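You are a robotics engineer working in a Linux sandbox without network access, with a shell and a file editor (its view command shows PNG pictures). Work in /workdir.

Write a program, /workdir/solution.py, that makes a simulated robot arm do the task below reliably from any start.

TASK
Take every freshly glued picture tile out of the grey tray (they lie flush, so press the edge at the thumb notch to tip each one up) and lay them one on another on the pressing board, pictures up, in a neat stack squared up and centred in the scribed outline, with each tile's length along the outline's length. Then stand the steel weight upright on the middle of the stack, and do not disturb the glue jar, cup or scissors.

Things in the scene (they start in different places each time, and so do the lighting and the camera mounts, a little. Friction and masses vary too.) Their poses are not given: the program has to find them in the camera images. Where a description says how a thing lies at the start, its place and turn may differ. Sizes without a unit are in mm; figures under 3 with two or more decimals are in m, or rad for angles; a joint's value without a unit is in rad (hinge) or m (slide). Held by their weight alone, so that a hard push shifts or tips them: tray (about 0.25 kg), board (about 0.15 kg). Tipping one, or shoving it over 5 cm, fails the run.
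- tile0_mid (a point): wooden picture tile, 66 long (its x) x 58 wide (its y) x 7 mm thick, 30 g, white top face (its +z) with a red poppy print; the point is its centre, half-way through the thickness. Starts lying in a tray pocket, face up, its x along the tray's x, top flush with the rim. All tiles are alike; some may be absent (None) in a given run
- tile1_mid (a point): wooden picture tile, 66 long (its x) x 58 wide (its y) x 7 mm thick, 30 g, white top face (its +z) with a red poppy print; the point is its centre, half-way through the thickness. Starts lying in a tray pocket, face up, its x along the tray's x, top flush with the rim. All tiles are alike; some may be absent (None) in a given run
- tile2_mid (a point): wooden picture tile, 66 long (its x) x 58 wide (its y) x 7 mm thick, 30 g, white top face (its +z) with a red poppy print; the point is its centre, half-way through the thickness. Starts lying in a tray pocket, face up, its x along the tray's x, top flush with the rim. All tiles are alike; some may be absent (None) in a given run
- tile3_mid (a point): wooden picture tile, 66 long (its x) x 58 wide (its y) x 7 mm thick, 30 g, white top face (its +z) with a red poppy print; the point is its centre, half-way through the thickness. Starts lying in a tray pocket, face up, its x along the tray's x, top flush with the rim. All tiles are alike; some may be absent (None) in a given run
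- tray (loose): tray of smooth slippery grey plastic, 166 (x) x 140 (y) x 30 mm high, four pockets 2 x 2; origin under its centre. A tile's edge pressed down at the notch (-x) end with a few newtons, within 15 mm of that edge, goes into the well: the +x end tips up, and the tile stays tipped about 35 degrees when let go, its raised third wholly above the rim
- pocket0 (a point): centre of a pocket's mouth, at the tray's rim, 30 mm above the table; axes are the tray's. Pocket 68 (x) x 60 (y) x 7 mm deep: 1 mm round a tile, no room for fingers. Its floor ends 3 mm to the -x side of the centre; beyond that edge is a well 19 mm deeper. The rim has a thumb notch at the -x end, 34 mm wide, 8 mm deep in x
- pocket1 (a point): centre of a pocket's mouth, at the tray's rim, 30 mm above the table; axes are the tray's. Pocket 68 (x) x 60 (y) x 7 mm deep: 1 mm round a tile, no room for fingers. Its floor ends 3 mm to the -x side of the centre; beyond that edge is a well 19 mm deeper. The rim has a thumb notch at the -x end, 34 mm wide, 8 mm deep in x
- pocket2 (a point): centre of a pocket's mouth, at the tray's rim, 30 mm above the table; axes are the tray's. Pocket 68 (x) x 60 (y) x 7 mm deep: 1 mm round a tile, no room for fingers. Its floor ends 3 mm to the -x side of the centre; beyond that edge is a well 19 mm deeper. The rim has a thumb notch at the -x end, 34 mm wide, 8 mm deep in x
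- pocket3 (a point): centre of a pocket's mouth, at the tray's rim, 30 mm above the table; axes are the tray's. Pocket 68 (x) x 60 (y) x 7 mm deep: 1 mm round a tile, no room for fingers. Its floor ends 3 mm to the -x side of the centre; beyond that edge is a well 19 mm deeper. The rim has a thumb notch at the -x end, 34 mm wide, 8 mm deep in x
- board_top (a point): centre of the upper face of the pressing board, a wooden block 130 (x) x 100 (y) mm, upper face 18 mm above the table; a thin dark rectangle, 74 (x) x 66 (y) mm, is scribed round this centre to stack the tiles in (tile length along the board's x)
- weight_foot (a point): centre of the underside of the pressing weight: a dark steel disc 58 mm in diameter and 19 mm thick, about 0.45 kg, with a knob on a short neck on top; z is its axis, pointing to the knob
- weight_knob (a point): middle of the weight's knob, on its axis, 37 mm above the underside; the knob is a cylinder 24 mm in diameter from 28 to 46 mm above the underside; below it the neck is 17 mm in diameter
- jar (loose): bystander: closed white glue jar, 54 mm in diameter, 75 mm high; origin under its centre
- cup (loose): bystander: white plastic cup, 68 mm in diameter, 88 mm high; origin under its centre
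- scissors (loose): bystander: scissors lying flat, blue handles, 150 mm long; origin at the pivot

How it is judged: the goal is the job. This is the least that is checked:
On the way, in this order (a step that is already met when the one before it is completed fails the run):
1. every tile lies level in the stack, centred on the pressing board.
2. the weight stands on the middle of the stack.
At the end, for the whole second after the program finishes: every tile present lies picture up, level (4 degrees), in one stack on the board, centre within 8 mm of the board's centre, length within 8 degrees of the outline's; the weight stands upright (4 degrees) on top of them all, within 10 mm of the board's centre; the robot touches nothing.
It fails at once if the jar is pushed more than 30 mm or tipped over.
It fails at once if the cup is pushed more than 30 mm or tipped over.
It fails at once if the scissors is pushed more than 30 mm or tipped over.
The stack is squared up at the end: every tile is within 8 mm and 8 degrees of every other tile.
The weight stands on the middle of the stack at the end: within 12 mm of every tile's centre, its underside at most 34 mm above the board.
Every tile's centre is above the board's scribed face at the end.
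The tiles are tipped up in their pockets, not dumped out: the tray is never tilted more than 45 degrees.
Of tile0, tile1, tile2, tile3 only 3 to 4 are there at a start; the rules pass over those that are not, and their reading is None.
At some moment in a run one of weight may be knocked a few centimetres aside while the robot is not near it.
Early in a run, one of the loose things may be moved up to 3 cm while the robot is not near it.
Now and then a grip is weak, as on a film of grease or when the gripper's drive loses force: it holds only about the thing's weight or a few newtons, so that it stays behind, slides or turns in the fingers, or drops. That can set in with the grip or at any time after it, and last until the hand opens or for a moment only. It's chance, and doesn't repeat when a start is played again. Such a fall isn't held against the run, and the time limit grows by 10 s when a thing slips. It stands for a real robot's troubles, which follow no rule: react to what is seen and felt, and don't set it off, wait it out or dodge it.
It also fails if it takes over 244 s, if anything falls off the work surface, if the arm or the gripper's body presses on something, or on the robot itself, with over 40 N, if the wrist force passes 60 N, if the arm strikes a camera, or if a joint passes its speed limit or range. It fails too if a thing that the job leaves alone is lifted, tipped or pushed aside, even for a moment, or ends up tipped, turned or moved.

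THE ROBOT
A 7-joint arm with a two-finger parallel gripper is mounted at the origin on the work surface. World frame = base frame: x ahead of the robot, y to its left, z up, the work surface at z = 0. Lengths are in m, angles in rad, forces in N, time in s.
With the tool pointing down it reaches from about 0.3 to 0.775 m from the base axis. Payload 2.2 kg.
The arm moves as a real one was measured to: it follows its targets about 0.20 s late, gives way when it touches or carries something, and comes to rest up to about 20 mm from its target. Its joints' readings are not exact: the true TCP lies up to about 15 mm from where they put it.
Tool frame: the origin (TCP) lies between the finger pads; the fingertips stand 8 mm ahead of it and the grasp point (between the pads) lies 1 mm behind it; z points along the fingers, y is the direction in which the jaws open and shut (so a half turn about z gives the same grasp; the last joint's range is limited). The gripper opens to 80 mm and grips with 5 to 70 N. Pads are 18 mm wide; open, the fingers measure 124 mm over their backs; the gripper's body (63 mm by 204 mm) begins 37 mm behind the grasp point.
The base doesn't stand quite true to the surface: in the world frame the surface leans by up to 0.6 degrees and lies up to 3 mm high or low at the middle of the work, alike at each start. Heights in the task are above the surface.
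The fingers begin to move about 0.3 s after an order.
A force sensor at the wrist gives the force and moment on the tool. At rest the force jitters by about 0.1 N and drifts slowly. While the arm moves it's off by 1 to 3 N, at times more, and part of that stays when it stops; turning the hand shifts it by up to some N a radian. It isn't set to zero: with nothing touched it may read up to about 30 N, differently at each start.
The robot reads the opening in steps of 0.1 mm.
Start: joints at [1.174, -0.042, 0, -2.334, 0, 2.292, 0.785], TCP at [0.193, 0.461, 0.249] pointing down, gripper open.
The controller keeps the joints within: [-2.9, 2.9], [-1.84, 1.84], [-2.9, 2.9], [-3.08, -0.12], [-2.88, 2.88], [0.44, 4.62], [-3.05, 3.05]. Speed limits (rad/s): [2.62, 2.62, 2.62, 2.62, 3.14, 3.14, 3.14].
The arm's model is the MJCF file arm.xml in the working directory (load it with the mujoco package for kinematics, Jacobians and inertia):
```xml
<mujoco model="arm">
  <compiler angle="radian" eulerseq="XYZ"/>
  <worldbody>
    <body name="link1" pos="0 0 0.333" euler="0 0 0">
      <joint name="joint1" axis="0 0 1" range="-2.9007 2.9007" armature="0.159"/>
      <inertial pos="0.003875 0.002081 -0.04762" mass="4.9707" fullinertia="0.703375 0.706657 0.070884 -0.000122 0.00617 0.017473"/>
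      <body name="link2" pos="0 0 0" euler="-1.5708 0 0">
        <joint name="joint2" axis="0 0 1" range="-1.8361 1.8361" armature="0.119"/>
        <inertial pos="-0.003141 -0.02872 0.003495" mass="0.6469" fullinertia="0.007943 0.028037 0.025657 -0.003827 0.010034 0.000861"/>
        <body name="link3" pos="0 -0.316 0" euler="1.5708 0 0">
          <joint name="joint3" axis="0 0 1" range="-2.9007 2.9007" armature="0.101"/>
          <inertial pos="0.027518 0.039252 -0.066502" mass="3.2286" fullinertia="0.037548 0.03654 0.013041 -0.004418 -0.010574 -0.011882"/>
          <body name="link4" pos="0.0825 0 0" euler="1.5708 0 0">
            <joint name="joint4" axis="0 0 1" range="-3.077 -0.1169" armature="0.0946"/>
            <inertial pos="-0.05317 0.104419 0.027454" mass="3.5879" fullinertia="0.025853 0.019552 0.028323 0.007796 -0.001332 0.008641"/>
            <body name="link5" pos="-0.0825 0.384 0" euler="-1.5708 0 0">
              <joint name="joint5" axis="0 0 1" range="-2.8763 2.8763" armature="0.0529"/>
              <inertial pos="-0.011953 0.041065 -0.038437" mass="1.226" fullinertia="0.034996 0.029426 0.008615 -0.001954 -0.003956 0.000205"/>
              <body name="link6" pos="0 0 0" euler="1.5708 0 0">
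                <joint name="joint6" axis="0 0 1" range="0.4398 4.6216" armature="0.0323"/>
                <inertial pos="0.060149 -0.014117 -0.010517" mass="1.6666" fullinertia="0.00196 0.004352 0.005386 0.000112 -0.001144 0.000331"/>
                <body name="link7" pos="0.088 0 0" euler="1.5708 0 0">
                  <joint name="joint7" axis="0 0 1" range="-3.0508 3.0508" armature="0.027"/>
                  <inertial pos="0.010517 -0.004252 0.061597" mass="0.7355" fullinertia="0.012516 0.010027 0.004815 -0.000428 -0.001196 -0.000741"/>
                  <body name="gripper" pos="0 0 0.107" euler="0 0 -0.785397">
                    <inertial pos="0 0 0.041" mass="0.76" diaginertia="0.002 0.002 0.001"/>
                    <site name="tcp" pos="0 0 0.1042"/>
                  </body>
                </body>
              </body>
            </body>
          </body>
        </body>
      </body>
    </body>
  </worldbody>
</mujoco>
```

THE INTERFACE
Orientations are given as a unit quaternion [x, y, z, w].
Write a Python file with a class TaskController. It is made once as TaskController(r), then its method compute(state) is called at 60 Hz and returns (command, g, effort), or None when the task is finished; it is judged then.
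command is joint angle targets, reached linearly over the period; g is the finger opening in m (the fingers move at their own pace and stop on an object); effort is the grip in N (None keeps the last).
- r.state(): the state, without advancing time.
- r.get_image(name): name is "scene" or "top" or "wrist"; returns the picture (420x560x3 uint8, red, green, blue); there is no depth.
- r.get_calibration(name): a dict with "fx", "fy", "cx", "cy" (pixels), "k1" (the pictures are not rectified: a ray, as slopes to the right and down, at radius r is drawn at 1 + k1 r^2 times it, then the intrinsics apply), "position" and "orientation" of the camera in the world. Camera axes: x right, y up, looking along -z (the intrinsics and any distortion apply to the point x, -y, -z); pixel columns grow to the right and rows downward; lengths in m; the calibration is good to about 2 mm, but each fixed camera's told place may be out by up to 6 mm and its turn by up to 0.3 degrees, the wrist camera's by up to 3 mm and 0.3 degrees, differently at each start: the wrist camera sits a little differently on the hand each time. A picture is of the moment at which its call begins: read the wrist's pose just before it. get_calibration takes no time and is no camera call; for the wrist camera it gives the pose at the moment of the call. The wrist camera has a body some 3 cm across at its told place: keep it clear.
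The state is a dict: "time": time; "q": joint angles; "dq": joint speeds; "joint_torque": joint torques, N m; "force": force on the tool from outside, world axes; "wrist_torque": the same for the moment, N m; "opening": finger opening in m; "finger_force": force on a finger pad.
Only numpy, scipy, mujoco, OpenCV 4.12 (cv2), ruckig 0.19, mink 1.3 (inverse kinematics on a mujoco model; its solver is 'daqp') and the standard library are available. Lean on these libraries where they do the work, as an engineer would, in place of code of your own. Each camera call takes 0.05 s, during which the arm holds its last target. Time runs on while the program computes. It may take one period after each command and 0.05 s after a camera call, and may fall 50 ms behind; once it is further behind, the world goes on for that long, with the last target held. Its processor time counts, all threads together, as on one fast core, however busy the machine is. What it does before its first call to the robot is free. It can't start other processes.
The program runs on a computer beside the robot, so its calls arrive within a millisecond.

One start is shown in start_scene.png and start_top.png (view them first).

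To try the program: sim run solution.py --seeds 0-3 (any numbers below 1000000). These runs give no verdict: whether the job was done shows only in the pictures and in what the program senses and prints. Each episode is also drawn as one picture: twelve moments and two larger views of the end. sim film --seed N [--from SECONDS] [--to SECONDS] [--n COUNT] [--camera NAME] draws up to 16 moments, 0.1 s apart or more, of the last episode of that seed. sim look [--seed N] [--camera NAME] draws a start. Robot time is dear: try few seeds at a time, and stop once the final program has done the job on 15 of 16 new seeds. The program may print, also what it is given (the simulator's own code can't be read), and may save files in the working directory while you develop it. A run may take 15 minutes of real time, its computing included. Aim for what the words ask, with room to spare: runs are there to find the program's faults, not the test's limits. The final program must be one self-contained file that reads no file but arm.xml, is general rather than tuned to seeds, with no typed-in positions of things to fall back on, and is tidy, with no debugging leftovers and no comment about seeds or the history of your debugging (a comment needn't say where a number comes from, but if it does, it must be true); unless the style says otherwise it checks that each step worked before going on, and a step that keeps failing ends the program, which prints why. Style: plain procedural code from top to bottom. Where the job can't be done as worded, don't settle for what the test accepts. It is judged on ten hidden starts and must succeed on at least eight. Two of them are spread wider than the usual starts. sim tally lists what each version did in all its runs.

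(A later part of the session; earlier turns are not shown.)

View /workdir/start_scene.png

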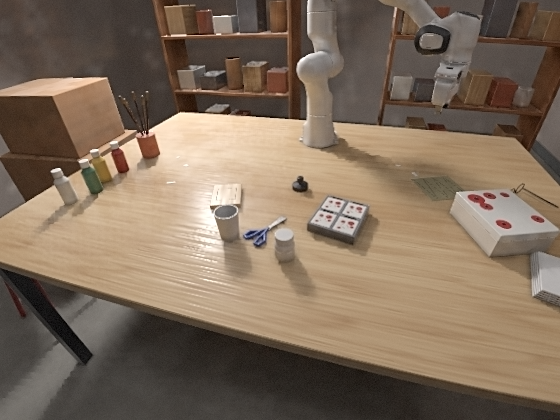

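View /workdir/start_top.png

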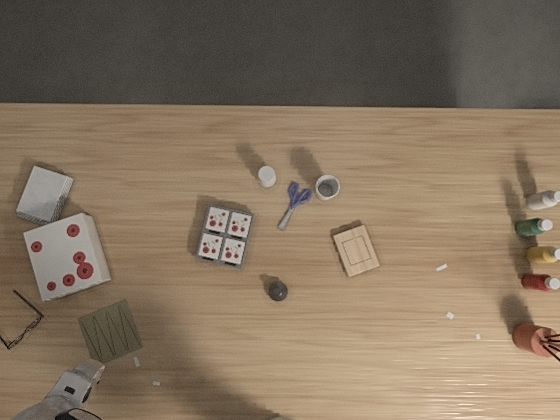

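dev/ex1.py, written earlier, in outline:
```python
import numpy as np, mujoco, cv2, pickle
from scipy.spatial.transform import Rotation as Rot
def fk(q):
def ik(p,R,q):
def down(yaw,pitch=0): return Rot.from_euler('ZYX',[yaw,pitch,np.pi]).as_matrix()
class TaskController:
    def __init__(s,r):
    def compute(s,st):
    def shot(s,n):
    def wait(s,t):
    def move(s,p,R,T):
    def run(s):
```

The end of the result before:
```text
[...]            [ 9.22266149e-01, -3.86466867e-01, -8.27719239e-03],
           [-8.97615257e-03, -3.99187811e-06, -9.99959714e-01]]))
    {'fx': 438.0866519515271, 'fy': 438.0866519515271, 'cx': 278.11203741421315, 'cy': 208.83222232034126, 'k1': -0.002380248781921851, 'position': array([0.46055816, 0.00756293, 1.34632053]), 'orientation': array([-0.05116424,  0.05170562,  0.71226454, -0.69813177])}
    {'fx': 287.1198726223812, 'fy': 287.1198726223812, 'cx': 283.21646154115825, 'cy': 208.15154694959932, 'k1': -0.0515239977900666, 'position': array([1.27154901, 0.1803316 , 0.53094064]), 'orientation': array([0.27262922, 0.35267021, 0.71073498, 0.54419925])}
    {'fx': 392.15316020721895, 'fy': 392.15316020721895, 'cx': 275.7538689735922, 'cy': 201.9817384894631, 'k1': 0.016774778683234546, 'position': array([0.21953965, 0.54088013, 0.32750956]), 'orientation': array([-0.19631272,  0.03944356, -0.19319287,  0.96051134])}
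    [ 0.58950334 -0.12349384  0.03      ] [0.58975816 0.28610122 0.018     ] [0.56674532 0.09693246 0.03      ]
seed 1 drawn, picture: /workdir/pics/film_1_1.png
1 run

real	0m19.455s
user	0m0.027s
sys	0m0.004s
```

```bash
cd /workdir; cat > dev/an1.py <<'E'
import sys; sys.path.insert(0,'dev')
from ex1 import *
np.set_printoptions(precision=4,suppress=True,linewidth=200)
log,shots=pickle.load(open('dev/ex1.pkl','rb'))
ims=[]
for n,st,c,im in shots:
    if n=='wrist':
        p,R=fk(st['q']); Rc=Rot.from_quat(c['orientation']).as_matrix()
        print(round(st['time'],1),p,R.T@(c['position']-p),Rot.from_matrix(R.T@Rc).as_euler('xyz',degrees=True),st['force'])
        ims.append(im[...,::-1])
ims=ims[1:]; ims+= [ims[0]*0]*(12-len(ims))
cv2.imwrite('m.png',np.vstack([np.hstack(ims[i*3:i*3+3]) for i in range(4)]))
try:
    import matplotlib; print('mpl')
except Exception as e: print(e)
for l in log[::15]:
    print(round(l['time'],2),fk(l['cmd'])[0]*1000,(fk(l['q'])[0]-fk(l['cmd'])[0])*1000,(l['q']-l['cmd'])*1000,l['force'].round(1),l['opening'])
E
python dev/an1.py
```

View /workdir/m.png

View /workdir/pics/film_1_1.png

```text
0.1 [0.1925 0.4593 0.2452] [ 0.0849 -0.0065 -0.0831] [157.4125   0.0048  90.0092] [  2.3322 -13.3167  -6.0483]
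4.2 [0.5549 0.2826 0.1822] [ 0.0849 -0.0065 -0.0831] [157.4129   0.0047  90.0088] [ -0.1575 -13.3341  -6.152 ]
6.4 [0.5531 0.2816 0.093 ] [ 0.0849 -0.0065 -0.0831] [157.413    0.0047  90.009 ] [ -0.2252 -13.5398  -5.8613]
9.4 [0.541  0.0984 0.1898] [ 0.0849 -0.0065 -0.0831] [157.4128   0.0047  90.009 ] [ -0.2236 -13.3437  -5.9357]
11.7 [0.5311 0.0964 0.1052] [ 0.0849 -0.0065 -0.0831] [157.413    0.0047  90.0093] [ -0.1184 -13.4719  -5.8691]
14.8 [ 0.5578 -0.1222  0.1896] [ 0.0849 -0.0065 -0.0831] [157.4127   0.0047  90.0092] [ -0.1408 -13.4257  -6.2605]
17.0 [ 0.5543 -0.1217  0.105 ] [ 0.0849 -0.0065 -0.0831] [157.4128   0.0046  90.009 ] [ -0.1772 -13.3715  -5.7707]
19.6 [ 0.5519 -0.1227  0.1058] [ 0.0849 -0.0065 -0.0831] [157.4126   0.0046  90.0088] [ -0.8542 -13.3294  -6.9938]
22.1 [ 0.5543 -0.1199  0.1057] [ 0.0849 -0.0065 -0.0831] [157.4125   0.0046  90.0089] [ -0.0874 -13.3985  -6.0679]
23.4 [ 0.5543 -0.1199  0.1057] [ 0.0849 -0.0065 -0.0831] [157.4125   0.0046  90.009 ] [ -0.1535 -13.4441  -5.9867]
24.6 [ 0.5543 -0.1199  0.1057] [ 0.0849 -0.0065 -0.0831] [157.4127   0.0047  90.0089] [ -0.1691 -13.408   -6.0949]
25.9 [ 0.5543 -0.1199  0.1057] [ 0.0849 -0.0065 -0.0831] [157.4126   0.0046  90.0092] [  0.123  -13.2921  -6.121 ]
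No module named 'matplotlib'
0.0 [192.465 459.327 245.182] [-0.0006  0.0003  0.0001] [ 0.0014 -0.0001  0.      0.0002  0.     -0.0003 -0.0006] [  2.2 -13.3  -6.1] 0.08051799999999999
0.4 [194.7121 458.267  244.8321] [-2.79   -0.2391 -2.0431] [ 4.9796  2.0321 -0.0004 -2.2155  0.0153 -1.0364 -2.2127] [  2.4 -13.3  -6. ] 0.08051799999999999
0.65 [206.7134 452.6071 242.9637] [-12.5595   3.7223  -1.979 ] [ 26.1458   2.7989  -0.0081  -0.0925   0.1017  -6.4493 -13.9971] [  1.9 -12.9  -6.3] 0.08001
0.9 [232.6689 440.3657 238.9228] [-23.4209   8.2462   0.5023] [ 50.6876  -3.2395  -1.1116   0.8884   0.2739 -17.4634 -33.6988] [  1.7 -12.9  -6. ] 0.08001
1.15 [272.5987 421.5337 232.7064] [-34.4282  11.6221   2.9342] [ 74.1638 -16.6019  -2.9565  -6.4364   0.4872 -31.2292 -49.3393] [  0.9 -13.5  -6.7] 0.08001
1.4 [323.4054 397.5719 224.7966] [-44.0114  12.8051   3.7587] [ 89.7257 -40.5523  -4.6958 -34.443    0.6489 -27.5092 -64.0493] [  2.  -13.   -6.2] 0.08001
1.65 [379.9369 370.91   215.9954] [-50.9916  11.5238   4.1812] [ 92.9592 -69.4484  -5.9643 -73.26     0.6672 -15.8864 -77.2141] [  0.6 -12.5  -6.3] 0.08001
1.9 [436.0493 344.4458 207.2596] [-52.2509  10.4249   5.2694] [  84.3945  -87.7969   -6.6826 -100.0887    0.549    -5.7145  -85.6513] [  1.2 -13.3  -5.3] 0.08001
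2.15 [485.6694 321.0436 199.5345] [-48.1002   7.9122   4.6141] [  67.5208  -91.3306   -6.8592 -113.8017    0.3642    6.3182  -85.8322] [  0.8 -12.7  -6.3] 0.08001
2.4 [523.8577 303.0329 193.5892] [-38.6416   4.6233   2.1902] [  47.6741  -79.7845   -6.8615 -111.1946    0.2055   22.4953  -75.7459] [  0.6 -14.2  -5.2] 0.08001
2.65 [547.871  291.7075 189.8507] [-25.937    1.0236  -1.3195] [ 28.8963 -56.7861  -6.859  -92.0125   0.105   35.8432 -57.3218] [  0.4 -13.4  -5.6] 0.08001
2.9 [558.2253 286.824  188.2386] [-14.179   -2.5135  -4.3322] [ 13.9051 -30.5406  -6.8594 -61.2945   0.0663  32.6064 -36.3169] [ -0.1 -13.4  -6.2] 0.08001
3.15 [559.7582 286.1012 188.    ] [-6.5186 -4.0037 -5.851 ] [  6.0094 -11.8499  -6.8612 -36.3181   0.0606  25.816  -21.0073] [  0.1 -13.4  -6. ] 0.08001
3.4 [559.7582 286.1012 188.    ] [-4.9821 -3.5184 -5.9951] [  5.5788  -7.2909  -6.8629 -29.4577   0.0607  23.2119 -16.3685] [ -0.2 -13.4  -5.8] 0.08001
3.65 [559.7582 286.1012 188.    ] [-4.8746 -3.4581 -5.8137] [  5.5818  -7.2456  -6.8589 -28.8462   0.0607  22.6354 -15.7735] [ -0.3 -13.3  -6.2] 0.08001
3.9 [559.7582 286.1012 188.    ] [-4.8759 -3.4623 -5.8122] [  5.58    -7.2466  -6.8618 -28.8375   0.059   22.6032 -15.7051] [ -0.3 -13.2  -6. ] 0.08001
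4.15 [559.7582 286.1012 187.9976] [-4.8778 -3.462  -5.811 ] [  5.5797  -7.2495  -6.8603 -28.8369   0.0628  22.5927 -15.6938] [ -0.2 -13.3  -6.2] 0.08001
4.45 [559.7572 286.1007 181.1231] [-4.9252 -3.4834  0.8467] [  5.5821 -17.4738  -6.858  -25.4354   0.0639   8.6157 -15.6858] [ -0.3 -13.4  -6. ] 0.08001
4.7 [559.7582 286.1012 154.5689] [-6.6785 -4.3973 19.3292] [  5.58   -47.6351  -6.8627 -15.8262   0.073  -43.9684 -15.57  ] [ -0.1 -13.9  -5.9] 0.08001
4.95 [559.7582 286.1012 120.7402] [-6.5324 -4.3707 26.2714] [  5.5817 -58.8976  -6.8635 -11.6135   0.0842 -67.9701 -15.4381] [ -0.5 -13.9  -5.8] 0.08001
5.2 [559.7578 286.101  100.5188] [-6.5935 -4.4702 11.4045] [  5.584  -32.5772  -6.8619 -13.3835   0.094  -43.2649 -15.4458] [ -0.2 -13.3  -6.3] 0.08001
5.45 [559.7582 286.1012  98.    ] [-7.4005 -4.9219 -4.5242] [  5.5865  -3.4217  -6.8625 -13.8302   0.0962 -15.2834 -15.4101] [ -0.1 -13.5  -6.5] 0.08001
5.7 [559.7582 286.1012  98.    ] [-6.8823 -4.6595 -5.1618] [  5.5822  -1.3588  -6.8607 -12.7272   0.0972 -12.6476 -15.3158] [ -0.1 -13.4  -6. ] 0.08001
5.95 [559.7582 286.1012  98.    ] [-6.6652 -4.5462 -4.9585] [  5.5844  -1.3617  -6.8602 -12.2023   0.0942 -12.6479 -15.2932] [ -0.3 -13.3  -6.1] 0.08001
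6.2 [559.7582 286.1012  98.    ] [-6.6631 -4.5462 -4.9562] [  5.5836  -1.3638  -6.8613 -12.2004   0.0962 -12.6458 -15.2912] [ -0.2 -13.3  -5.8] 0.08001
6.5 [559.7501 286.0346  98.0359] [-6.6553 -4.4808 -4.9934] [  5.6717  -1.2026  -6.8619 -12.0354   0.0937 -12.6522 -15.1989] [ -0.2 -13.4  -5.9] 0.08001
6.75 [559.047  280.2629 101.1476] [-5.9039  1.1955 -8.1058] [ 13.206   12.5919  -6.8613   2.1912   0.0922 -13.0866  -7.494 ] [ -0.2 -13.2  -5.9] 0.08001
7.0 [556.4963 259.2881 112.4576] [ -0.6513  17.1536 -18.9995] [ 32.7133  61.1177  -6.8619  51.0577   0.0847 -12.7585  21.192 ] [ -0.5 -13.   -6.4] 0.08001
7.25 [552.1193 223.309  131.8576] [  8.5289  32.8998 -29.387 ] [ 51.5243 112.3825  -6.862  100.4675   0.0725  -5.5856  56.5464] [ -0.2 -12.9  -6.6] 0.08001
7.5 [546.8177 179.7288 155.3561] [ 14.2997  38.3499 -32.4127] [ 60.3435 128.0959  -6.8623 106.033    0.0581  13.579   69.0656] [ -0.1 -13.4  -5.5] 0.08001
7.75 [541.8628 138.9988 177.3178] [ 15.3066  33.9049 -29.8193] [ 56.9833 115.6058  -6.8619  84.5176   0.0453  27.2593  66.966 ] [ -0.5 -14.3  -5.3] 0.08001
8.0 [538.3912 110.462  192.7048] [ 12.5518  22.4402 -22.6797] [41.4757 85.4932 -6.8616 56.1632  0.0391 25.2932 51.6279] [ -0.6 -13.3  -5.5] 0.08001
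8.25 [536.8989  98.1966 199.3184] [  8.5279   9.2002 -14.5229] [20.6085 52.8753 -6.8604 31.9344  0.0315 17.198  29.9433] [ -0.7 -13.7  -6. ] 0.08001
8.5 [536.7453  96.9325 200.    ] [ 5.4542  1.8382 -9.8584] [ 8.5956 33.2607 -6.8628 17.8059  0.0329 12.0607 16.3883] [  0.  -13.5  -5.9] 0.08001
8.75 [536.7453  96.9325 200.    ] [  4.3311   1.4959 -10.0694] [ 8.3485 31.1589 -6.8615 14.4644  0.0314 12.0319 15.2863] [ -0.1 -13.2  -6.1] 0.08001
9.0 [536.7453  96.9325 200.    ] [  4.2133   1.4779 -10.1814] [ 8.354  31.1613 -6.8609 14.1935  0.0347 12.031  15.1937] [ -0.2 -13.3  -5.9] 0.08001
9.25 [536.7453  96.9325 200.    ] [  4.2148   1.4756 -10.1793] [ 8.3507 31.1588 -6.862  14.1951  0.0323 12.031  15.1743] [  0.  -13.1  -6.1] 0.08001
9.55 [536.7453  96.9325 199.8583] [  4.2148   1.4785 -10.0356] [ 8.3535 30.9072 -6.8596 14.2821  0.0326 11.6969 15.1767] [ -0.1 -13.2  -6.1] 0.08001
9.8 [536.7453  96.9325 189.3167] [3.7013 1.3816 0.0176] [  8.3487  12.1508  -6.8598  19.1717   0.0395 -13.146   15.1721] [ -0.2 -13.4  -5.5] 0.08001
10.05 [536.7453  96.9325 159.6779] [-1.8783  0.3569 22.099 ] [  8.3551 -40.2136  -6.859   16.8336   0.0497 -75.1913  15.1653] [  0.3 -13.1  -4.8] 0.08001
10.3 [536.7453  96.9325 127.0764] [-4.6944 -0.2154 26.2938] [  8.3566 -59.4674  -6.862    2.77     0.0665 -82.2267  15.1498] [  0.6 -13.9  -5.7] 0.08001
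10.55 [536.7451  96.9324 111.0379] [-5.4358 -0.4338  8.9223] [  8.355  -25.0624  -6.8607  -1.8269   0.0773 -47.0417  15.1477] [ -0.  -13.8  -6.8] 0.08001
10.8 [536.7453  96.9325 110.    ] [-6.0162 -0.5809 -4.601 ] [  8.3529   4.1585  -6.8611  -1.9196   0.0778 -19.4929  15.146 ] [ -0.4 -13.2  -6.4] 0.08001
11.05 [536.7453  96.9325 110.    ] [-5.7099 -0.5253 -4.8582] [  8.3576   4.9971  -6.8646  -1.917    0.0779 -17.1446  15.1434] [ -0.1 -13.2  -6. ] 0.08001
11.3 [536.7453  96.9325 110.    ] [-5.6828 -0.5205 -4.8503] [  8.354    5.0024  -6.8614  -1.9193   0.0769 -17.0044  15.145 ] [ -0.1 -13.3  -6.1] 0.08001
11.55 [536.7453  96.9325 110.    ] [-5.6813 -0.5197 -4.8474] [  8.3567   4.9963  -6.8632  -1.9225   0.0801 -16.9955  15.1458] [  0.1 -13.2  -5.9] 0.08001
11.85 [536.7866  96.5323 110.1634] [-5.7207 -0.119  -5.0097] [  9.0916   5.4291  -6.8622  -1.7938   0.0772 -16.6861  15.8804] [ -0.  -13.4  -5.9] 0.08001
12.1 [537.7903  86.811  114.1326] [-6.6311  9.0904 -8.9791] [26.016  15.7097 -6.8601  0.8615  0.0703 -9.0597 32.2331] [  0.  -12.9  -6.3] 0.08001
12.35 [540.7116  58.5169 125.6851] [ -7.1487  25.6511 -19.7245] [56.0812 41.7398 -6.8613  4.4561  0.0675 14.9436 61.7739] [  0.1 -12.9  -6.5] 0.08001
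12.6 [545.3131  13.9478 143.8826] [ -4.1299  37.8644 -27.8168] [77.2453 57.4599 -6.8612 -3.3184  0.0581 54.0276 84.3165] [ -0.2 -12.5  -5.9] 0.08001
12.85 [550.591  -37.1719 164.7548] [ -4.1654  40.8008 -29.4786] [ 81.3279  47.7016  -6.8605 -24.1332   0.0501  68.9562  90.2408] [  0.  -12.9  -6.1] 0.08001
13.1 [555.2745 -82.5348 183.2764] [ -4.4282  34.4697 -25.8283] [ 67.7055  28.1075  -6.8628 -40.0919   0.0475  66.9438  77.7338] [ -0.5 -12.9  -5.8] 0.08001
13.35 [ 558.3263 -112.0935  195.3452] [ -4.0564  21.3201 -19.8667] [ 42.9158  15.2652  -6.8586 -38.8774   0.0449  53.7562  52.954 ] [  0.3 -13.8  -6.1] 0.08001
13.6 [ 559.4424 -122.9043  199.7593] [ -2.6992   7.1501 -13.7732] [ 18.3437  12.8629  -6.8626 -22.9902   0.0416  35.499   27.3792] [ -0.2 -14.1  -6.1] 0.08001
13.85 [ 559.5033 -123.4938  200.    ] [ -1.7132   1.2426 -10.4531] [  8.5453  12.7758  -6.8609 -12.8278   0.0429  25.0235  15.8739] [ -0.1 -13.4  -6.3] 0.08001
14.1 [ 559.5033 -123.4938  200.    ] [ -1.7384   1.2455 -10.3677] [  8.5414  12.7751  -6.8615 -12.4219   0.0415  24.0777  15.2985] [ -0.4 -13.2  -6.2] 0.08001
14.35 [ 559.5033 -123.4938  200.    ] [ -1.7515   1.2525 -10.3745] [  8.5456  12.7765  -6.859  -12.4227   0.0431  24.0125  15.2319] [ -0.2 -13.4  -6.2] 0.08001
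14.6 [ 559.5033 -123.4938  200.    ] [ -1.7527   1.2484 -10.3741] [  8.5429  12.7755  -6.8633 -12.4229   0.0412  24.011   15.2234] [ -0.2 -13.2  -6.2] 0.08001
14.9 [ 559.5033 -123.4938  199.2889] [-1.7526  1.2515 -9.6621] [  8.547   11.604   -6.8621 -11.9877   0.0409  22.3996  15.2182] [ -0.3 -13.1  -6.2] 0.08001
15.15 [ 559.5033 -123.4938  184.6543] [-1.7641  1.2547  4.9276] [  8.5468 -13.0628  -6.8606  -3.959    0.0483 -10.3732  15.2128] [ -0.2 -13.4  -6.2] 0.08001
15.4 [ 559.5033 -123.4938  152.6575] [-3.6857  1.6504 25.9944] [  8.5417 -52.0325  -6.8638   6.5605   0.0619 -73.5956  15.203 ] [  0.2 -13.4  -5.1] 0.08001
15.65 [ 559.5033 -123.4938  122.1456] [-4.6447  1.7982 23.2495] [  8.5475 -51.2545  -6.8602   0.6177   0.0734 -72.7223  15.1931] [ -0.5 -13.3  -6.3] 0.08001
15.9 [ 559.5033 -123.4938  110.2709] [-5.1591  1.8394  4.2947] [  8.5486 -13.9462  -6.8608  -1.3314   0.0825 -37.0909  15.1881] [ -0.  -13.5  -7. ] 0.08001
16.15 [ 559.5033 -123.4938  110.    ] [-5.4766  1.8841 -5.1456] [  8.549    5.4216  -6.8619  -1.3576   0.0818 -18.2615  15.1872] [ -0.  -13.4  -6.2] 0.08001
16.4 [ 559.5033 -123.4938  110.    ] [-5.2029  1.8235 -5.0403] [  8.5478   5.4291  -6.8624  -1.3575   0.0785 -16.9395  15.1865] [ -0.1 -13.6  -6. ] 0.08001
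16.65 [ 559.5033 -123.4938  110.    ] [-5.1828  1.8222 -5.03  ] [  8.5488   5.4231  -6.8585  -1.3596   0.0803 -16.8475  15.1897] [ -0.1 -13.4  -5.9] 0.08001
16.9 [ 559.5033 -123.4938  110.    ] [-5.1813  1.8205 -5.0303] [  8.5482   5.4259  -6.8604  -1.3572   0.083  -16.8414  15.1903] [ -0.1 -13.4  -6. ] 0.08001
17.2 [ 559.5033 -123.4938  110.    ] [-5.1627  1.8152 -5.0232] [  8.7545   7.3336  -6.8603   3.9908  -2.5972 -26.9432  17.6204] [ -0.2 -13.5  -6. ] 0.08001
17.45 [ 559.5033 -123.4938  110.    ] [-1.5753  1.0354 -3.991 ] [   9.8567   24.9192   -6.8608   56.491   -37.8083 -113.31     47.0485] [ -0.1 -13.2  -5.5] 0.08001
17.7 [ 559.5033 -123.4938  110.    ] [ 4.487   0.3103 -7.8689] [  -2.6324   43.9683   -6.8637  110.3236 -153.2375 -206.4309  145.6223] [  0.2 -12.5  -6.4] 0.08001
17.95 [ 559.5034 -123.4938  110.0001] [  6.3232  -2.3408 -12.0619] [ -89.3387   23.3665   -0.9901   33.6694 -652.7322 -165.8905  585.4163] [ -0.4 -13.4  -6.8] 0.08001
18.2 [ 559.5033 -123.4938  110.    ] [13.6118  6.9565 -1.5113] [ -20.4479   -6.1754    0.713   -90.3836 -899.0243  -24.3462  850.2354] [ -0.4 -12.6  -6.5] 0.08001
18.45 [ 559.5037 -123.4936  110.0002] [14.6488  0.883   8.8708] [  19.0076   -8.8517   -0.2771  -45.3677 -533.1021    6.2429  563.0797] [ -0.4 -13.5  -6. ] 0.08001
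18.7 [ 559.5033 -123.4938  110.    ] [-8.7583 -0.3701 -3.8881] [  3.5963  -7.2081  -0.4144 -29.1603 -69.3591   4.4722  95.4006] [ -1.7 -13.4  -7.3] 0.08001
18.95 [ 559.5033 -123.4938  110.    ] [-8.4173  0.8121 -4.7577] [  3.275   -3.9741  -0.412  -22.3776 -28.7134   3.5869  34.9872] [ -0.6 -13.4  -7.1] 0.08001
19.2 [ 559.5033 -123.4938  110.    ] [-7.5192  0.7535 -4.1126] [  3.273   -3.9013  -0.414  -20.3666 -27.7367   3.5836  31.8126] [ -1.  -13.6  -6.9] 0.08001
19.45 [ 559.5033 -123.4938  110.    ] [-7.5596  0.7621 -4.2188] [  3.2763  -3.7088  -0.4118 -20.3567 -27.6919   3.583   31.5085] [ -0.9 -13.8  -6.8] 0.08001
19.75 [ 559.5033 -123.4938  110.    ] [-7.5645  0.7612 -4.2365] [  0.241   -3.5815  -0.4122 -16.7875   5.2877   0.1333  -3.7503] [ -0.9 -13.6  -6.9] 0.08001
20.0 [ 559.5033 -123.4938  110.    ] [-5.0811 -1.1832 -3.577 ] [ -19.3714    6.5119   -0.4125   40.0513  350.5733  -20.9054 -372.9252] [ -1.4 -12.9  -7.1] 0.08001
20.25 [ 559.5033 -123.4938  110.    ] [ 0.383  -6.3424 -6.0303] [  54.1674   47.2766   -0.8211  106.0633  847.8344   35.3045 -844.1106] [  0.2 -13.1  -6.1] 0.08001
20.5 [ 559.5033 -123.4938  110.    ] [ -5.8151 -10.8744 -18.5128] [  56.2982   46.284    -1.3378  -28.2525  733.987   204.0456 -705.7307] [ -0.6 -14.   -7.4] 0.08001
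20.75 [ 559.5033 -123.4938  110.    ] [ -2.185   -1.086  -10.6644] [   2.4423    3.0487   -1.3383  -70.6639  221.35    165.6434 -253.7725] [  0.3 -13.7  -6.3] 0.08001
21.0 [ 559.5033 -123.4939  110.0001] [-4.8984  3.8969 -5.2646] [  1.5113  -9.7757   1.044  -46.5316  41.0351  70.2401 -49.148 ] [ -0.1 -13.1  -6.1] 0.08001
21.25 [ 559.5033 -123.4938  110.    ] [-5.2605  3.68   -2.9765] [  1.4841  -8.33     1.0395 -26.4869  23.7021  23.7242 -27.0449] [  0.2 -13.6  -6.3] 0.08001
21.5 [ 559.5033 -123.4938  110.    ] [-5.3543  3.6661 -4.1747] [  1.4802  -5.0093   1.0413 -24.0171  22.5962  21.1802 -25.2503] [ -0.4 -13.5  -6. ] 0.08001
21.75 [ 559.5033 -123.4938  110.    ] [-5.2856  3.6486 -4.3634] [  1.479   -4.3751   1.0416 -23.5258  22.5325  21.0665 -25.1007] [ -0.1 -13.4  -6. ] 0.08001
22.0 [ 559.5033 -123.4938  110.    ] [-5.2351  3.6396 -4.3172] [  1.4798  -4.3742   1.044  -23.373   22.5238  20.9579 -25.0784] [ -0.1 -13.5  -5.9] 0.08001
22.3 [ 559.5033 -123.4938  110.    ] [-5.2364  3.6386 -4.3168] [  1.4817  -4.3748   1.0398 -23.3696  22.526   20.9448 -25.0735] [ -0.1 -13.3  -6. ] 0.08001
22.55 [ 559.5033 -123.4938  110.    ] [-5.237   3.6387 -4.3168] [  1.4794  -4.3759   1.0422 -23.3714  22.5224  20.9446 -25.0747] [ -0.1 -13.4  -6.1] 0.07378699999999999
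22.8 [ 559.5033 -123.4938  110.    ] [-5.238   3.6413 -4.3188] [  1.4839  -4.3734   1.0418 -23.3724  22.5234  20.9424 -25.0727] [ -0.2 -13.3  -6.1] 0.058293
23.05 [ 559.5033 -123.4938  110.    ] [-5.237   3.6376 -4.3162] [  1.48    -4.376    1.0398 -23.3682  22.5242  20.9384 -25.0729] [ -0.2 -13.3  -6.2] 0.058039
23.3 [ 559.5033 -123.4938  110.    ] [-5.2373  3.6356 -4.3163] [  1.4772  -4.3756   1.0391 -23.3683  22.5231  20.9397 -25.0738] [ -0.1 -13.3  -6.2] 0.058039
23.6 [ 559.5033 -123.4938  110.    ] [-5.236   3.6383 -4.3158] [  1.4811  -4.3755   1.0403 -23.367   22.5227  20.9402 -25.0731] [ -0.1 -13.5  -6. ] 0.058039
23.85 [ 559.5033 -123.4938  110.    ] [-5.2368  3.6398 -4.3161] [  1.4818  -4.3763   1.0418 -23.3678  22.5232  20.9359 -25.0729] [ -0.1 -13.6  -6. ] 0.047117
24.1 [ 559.5033 -123.4938  110.    ] [-5.237   3.6375 -4.3166] [  1.4793  -4.3748   1.0403 -23.3678  22.5223  20.9388 -25.0708] [ -0.2 -13.6  -5.9] 0.025273
24.35 [ 559.5033 -123.4938  110.    ] [-5.2354  3.6394 -4.3144] [  1.4818  -4.3783   1.0416 -23.367   22.5232  20.9387 -25.0726] [ -0.1 -13.5  -5.7] 0.024003
24.6 [ 559.5033 -123.4938  110.    ] [-5.2365  3.6385 -4.3167] [  1.4796  -4.3742   1.0418 -23.3667  22.5223  20.938  -25.0702] [ -0.2 -13.4  -6.1] 0.024003
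24.9 [ 559.5033 -123.4938  110.    ] [-5.2346  3.6399 -4.3147] [  1.4848  -4.3755   1.0399 -23.3627  22.5235  20.9348 -25.0708] [ -0.2 -13.3  -6.3] 0.024003
25.15 [ 559.5033 -123.4938  110.    ] [-5.2353  3.6365 -4.3146] [  1.4805  -4.3762   1.0381 -23.364   22.5227  20.9372 -25.0731] [ -0.2 -13.5  -6. ] 0.008255
25.4 [ 559.5033 -123.4938  110.    ] [-5.2361  3.6397 -4.3168] [  1.4821  -4.3732   1.0414 -23.3654  22.5248  20.9371 -25.0713] [ -0.  -13.4  -6. ] 0.000508
25.65 [ 559.5033 -123.4938  110.    ] [-5.235   3.6354 -4.313 ] [  1.4788  -4.3793   1.0383 -23.3648  22.5207  20.9382 -25.0685] [ -0.  -13.4  -6.1] 0.000508
25.95 [ 559.5104 -123.4938  110.    ] [-5.2419  3.6394 -4.3136] [  1.4788  -4.3932   1.0423 -23.3888  22.52    20.9425 -25.071 ] [ -0.  -13.3  -5.9] 0.000508
26.2 [ 560.1206 -123.4938  110.    ] [-5.8248  3.6334 -4.2889] [  1.2467  -5.718    1.0437 -25.555   22.5243  21.7876 -25.296 ] [ -0.1 -13.3  -6.1] 0.000508
26.45 [ 562.3381 -123.4938  110.    ] [-7.3868  3.491  -4.0967] [  0.4173  -9.5239   1.0394 -31.3635  22.4431  23.8606 -25.9421] [ -0.3 -13.5  -6.1] 0.000508
26.7 [ 566.142  -123.4938  110.    ] [-9.063   3.0362 -3.8855] [ -0.991  -13.5543   1.0393 -37.4945  22.2308  26.0605 -26.8538] [ -0.4 -13.4  -6.1] 0.000508
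26.95 [ 570.7496 -123.4938  110.    ] [-10.0959   2.2767  -3.7552] [ -2.6704 -15.9211   1.0439 -41.0673  21.9223  27.3113 -27.7685] [ -0.2 -13.2  -5.9] 0.000508
27.2 [ 575.0558 -123.4938  110.    ] [-10.1029   1.3561  -3.7524] [ -4.2188 -15.6931   1.0408 -40.6284  21.5852  27.0608 -28.4499] [ -0.2 -13.5  -6. ] 0.000508
27.45 [ 578.0729 -123.4938  110.    ] [-9.1149  0.5024 -3.8862] [ -5.2899 -12.9522   1.0428 -36.3211  21.3114  25.3716 -28.7559] [ -0.1 -13.2  -6.5] 0.000508
27.7 [ 579.3697 -123.4938  110.    ] [-7.6014 -0.0982 -4.1053] [ -5.7492  -8.896    1.0442 -30.0247  21.1341  22.9591 -28.7057] [ -0.2 -13.5  -6.1] 0.000508
27.95 [ 579.5024 -123.4938  110.    ] [-6.4756 -0.334  -4.3117] [ -5.7409  -5.837    1.0436 -25.4087  21.0737  21.2384 -28.5202] [ -0.3 -13.4  -6.2] 0.000508
28.2 [ 579.5024 -123.4938  110.    ] [-6.2485 -0.3495 -4.3805] [ -5.6835  -5.1616   1.0417 -24.4538  21.0542  20.8714 -28.4358] [ -0.2 -13.3  -6. ] 0.000508
28.45 [ 579.5024 -123.4938  110.    ] [-6.2348 -0.3507 -4.3686] [ -5.6821  -5.1535   1.0433 -24.3964  21.0481  20.815  -28.431 ] [ -0.3 -13.3  -6. ] 0.000508
28.7 [ 577.7678 -123.4937  109.9999] [-4.5014 -0.3507 -4.3687] [ -5.0702  -1.2761   1.043  -17.7316  21.0489  18.0203 -27.8163] [ -0.1 -13.5  -6.2] 0.000508
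28.95 [ 561.9401 -123.4935  109.9998] [10.825 -0.244 -4.768] [  0.6794  33.6975   1.0404  41.0459  21.0443  -6.8906 -22.0645] [  0.1 -13.3  -5.6] 0.000508
29.2 [ 559.5033 -123.4938  110.    ] [  5.0173   1.5578 -10.7791] [  1.5921  37.7448   1.0421  31.9608  21.0439 -10.6328 -21.1517] [ -0.4 -13.4  -6.2] 0.000508
29.45 [ 559.5033 -123.4938  110.    ] [  2.9012   2.0192 -10.7236] [  1.5943  33.4922   1.0397  25.442   21.0431 -10.6311 -21.1537] [ -0.  -13.4  -6. ] 0.000508
29.7 [ 559.5033 -123.4938  110.    ] [  2.8217   2.0371 -10.087 ] [  1.5935  31.7407   1.0414  24.4314  21.046  -10.6318 -21.1534] [ -0.1 -13.4  -6.2] 0.000508
29.95 [ 559.5033 -123.4938  110.    ] [  2.7156   2.0593 -10.1641] [  1.5941  31.7277   1.0396  24.2002  21.0439 -10.6282 -21.1502] [  0.1 -13.4  -6.2] 0.000508
30.2 [ 559.5033 -123.4575  110.    ] [  2.7109   2.025  -10.1679] [  1.5315  31.7452   1.0419  24.2198  21.0416 -10.6413 -21.2127] [ -0.1 -13.5  -6.2] 0.000508
30.45 [ 559.5033 -122.5755  110.    ] [  2.6935   1.1474 -10.1811] [  0.0291  32.1677   1.0415  24.9032  21.0435 -10.9401 -22.7144] [ -0.  -13.4  -6.2] 0.000508
30.7 [ 559.5033 -120.0083  110.    ] [  2.4796  -1.3755 -10.2742] [ -4.3575  33.201    1.0417  26.4308  21.0433 -11.7905 -27.0951] [  0.  -13.3  -6.2] 0.000508
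30.95 [ 559.5033 -115.9644  110.    ] [  1.9148  -5.1404 -10.3059] [-11.0048  33.9825   1.0413  27.8168  20.9596 -13.0929 -33.4031] [ -0.  -13.6  -6.2] 0.000508
31.2 [ 559.5033 -111.3261  110.    ] [  1.7432  -6.1891 -10.2668] [-12.9083  34.2071   1.039   28.5483  20.9322 -14.5277 -35.2232] [  0.  -13.3  -5.9] 0.000508
31.45 [ 559.5033 -107.2102  110.    ] [  1.7533  -5.1248 -10.1889] [-11.1373  33.8171   1.0404  28.3849  20.9276 -15.7582 -33.8179] [ -0.4 -13.7  -5.8] 0.000508
31.7 [ 559.5033 -104.5282  110.    ] [  1.6242  -3.9228 -10.1022] [ -9.1511  33.0465   1.0429  27.5632  20.9265 -16.5284 -31.7994] [ -0.4 -13.7  -6. ] 0.000508
31.95 [ 559.5033 -103.5473  110.    ] [  1.4915  -2.6349 -10.031 ] [ -6.9877  32.2117   1.0418  26.506   20.9096 -16.8081 -29.5184] [ -0.3 -13.4  -6.1] 0.000508
32.2 [ 559.5033 -103.4947  110.    ] [ 1.387  -2.0825 -9.9934] [ -6.0686  31.7315   1.0412  25.8613  20.8789 -16.8249 -28.4217] [ -0.2 -13.6  -6.1] 0.000508
32.45 [ 559.5033 -103.4947  110.    ] [ 1.3636 -2.0759 -9.9894] [ -6.068   31.6753   1.0444  25.7843  20.8755 -16.8243 -28.3715] [ -0.2 -13.5  -6.2] 0.000508
32.7 [ 559.5033 -103.4947  110.    ] [ 1.3614 -2.076  -9.9906] [ -6.0678  31.6738   1.0433  25.7782  20.8777 -16.822  -28.3647] [ -0.3 -13.5  -5.9] 0.000508
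32.95 [ 559.5025 -107.6922  110.    ] [ 1.3612  2.1186 -9.9912] [  1.1762  29.9439   1.0387  22.8403  20.8756 -15.6154 -21.1215] [ -0.4 -13.5  -5.9] 0.000508
33.2 [ 559.5032 -122.784   110.    ] [ 0.9038 14.8186 -9.9936] [ 23.8524  23.157    0.1134  11.3034  20.0632 -10.8669   4.7562] [  0.1 -13.1  -5.9] 0.000508
33.45 [ 559.5033 -123.4938  110.    ] [-1.4975  3.7561 -9.9949] [  5.1227  22.8127  -0.5355  10.7228  15.275  -10.6322   5.9661] [  0.1 -13.7  -5.9] 0.000508
33.7 [ 559.5033 -123.4938  110.    ] [-1.7688  2.4982 -9.9948] [  2.9061  22.8125  -0.5334  10.7226  14.8064 -10.6297   5.9654] [ -0.4 -13.1  -6. ] 0.000508
33.95 [ 559.5033 -123.4938  110.    ] [-1.7687  2.4979 -9.9941] [  2.9093  22.8116  -0.5318  10.7236  14.7432 -10.6319   5.9632] [ -0.3 -13.4  -5.9] 0.000508
34.2 [ 559.5033 -123.4938  110.    ] [-1.7712  2.4971 -9.9951] [  2.9079  22.8099  -0.5323  10.7188  14.7381 -10.6333   5.9665] [ -0.4 -13.3  -6.1] 0.000508
34.45 [ 559.5033 -123.4938  110.1018] [ -1.769    2.4963 -10.0965] [  2.9061  23.0282  -0.5308  10.733   14.7344 -10.4247   5.9682] [ -0.3 -13.2  -6. ] 0.000508
34.7 [ 559.5033 -123.4938  111.2904] [ -1.7473   2.4909 -11.2311] [ 2.9066 25.4455 -0.5328 10.8361 14.7381 -8.0139  5.9643] [ -0.2 -13.3  -5.9] 0.000508
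34.95 [ 559.5033 -123.4938  114.1975] [ -1.2826   2.3879 -12.9688] [ 2.9052 29.5139 -0.5344 11.0429 14.7357 -2.1046  5.9656] [ -0.2 -13.6  -6.1] 0.000508
35.2 [ 559.5032 -123.4938  118.4447] [ -0.1213   2.1371 -14.2619] [ 2.9058 33.2113 -0.5317 11.2223 14.731   6.5753  5.9685] [ -0.2 -13.6  -6.2] 0.000508
35.45 [ 559.5032 -123.4938  123.0676] [  1.4687   1.7899 -14.772 ] [ 2.9044 35.5915 -0.5322 11.26   14.73   16.0954  5.9697] [ -0.3 -13.2  -5.8] 0.000508
35.7 [ 559.5033 -123.4938  126.9554] [  2.8671   1.4916 -14.4051] [ 2.9052 35.9621 -0.5299 11.1651 14.7268 22.9205  5.9761] [ -0.2 -13.6  -5.8] 0.000508
35.95 [ 559.5033 -123.4938  129.2901] [  3.0969   1.4602 -13.0904] [ 2.9038 33.3768 -0.5345 11.0495 14.7262 21.2915  5.9752] [ -0.4 -13.5  -5.8] 0.000508
36.2 [ 559.5033 -123.4938  129.9864] [  3.1408   1.4685 -11.5937] [ 2.9079 30.3099 -0.5336 11.0066 14.7253 18.3682  5.9726] [ -0.5 -13.5  -6.2] 0.000508
36.45 [ 559.5033 -123.4938  129.9991] [  3.1227   1.4758 -11.1604] [ 2.9048 29.402  -0.5313 11.0035 14.7287 17.3613  5.9744] [ -0.4 -13.5  -6. ] 0.000508
36.7 [ 559.5033 -123.4938  129.9991] [  3.1069   1.4794 -11.1669] [ 2.9053 29.4018 -0.5318 11.0044 14.7258 17.2824  5.9761] [ -0.5 -13.3  -6. ] 0.000508
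36.95 [ 559.5033 -123.4938  129.9991] [  3.1055   1.4788 -11.1684] [ 2.9041 29.4042 -0.5319 11.0056 14.7247 17.2765  5.9735] [ -0.2 -13.6  -6.2] 0.000508
37.2 [ 559.5033 -123.4938  122.47  ] [ 3.1052  1.4808 -3.6385] [ 2.9075 14.0353 -0.5318 11.2656 14.7302  1.6459  5.9687] [ -0.1 -13.5  -6.2] 0.000508
37.45 [ 559.5033 -123.4938  110.0535] [-0.1268  2.1846  5.2776] [  2.9073  -9.6972  -0.5323   4.7751  14.7389 -23.7355   5.9616] [ -0.1 -13.4  -5.4] 0.000508
37.7 [ 559.5033 -123.4938  110.    ] [-3.3725  2.8857 -2.8372] [  2.9061   3.8612  -0.5308   3.3806  14.736  -22.0598   5.9667] [ -0.3 -13.4  -6. ] 0.000508
37.95 [ 559.5033 -123.4938  110.    ] [-3.5273  2.9173 -3.608 ] [  2.9081   5.3373  -0.5315   3.3833  14.7354 -21.2404   5.9679] [ -0.1 -13.4  -5.8] 0.000508
38.2 [ 559.5033 -123.4938  110.    ] [-3.5175  2.9155 -3.6043] [  2.9096   5.3389  -0.5324   3.3868  14.7399 -21.1998   5.9651] [ -0.  -13.4  -5.9] 0.000508
38.45 [ 559.5033 -123.4938  110.    ] [-3.5189  2.9165 -3.6048] [  2.9057   5.3373  -0.5274   3.3828  14.7363 -21.2002   5.9639] [ -0.2 -13.5  -5.8] 0.000508
```

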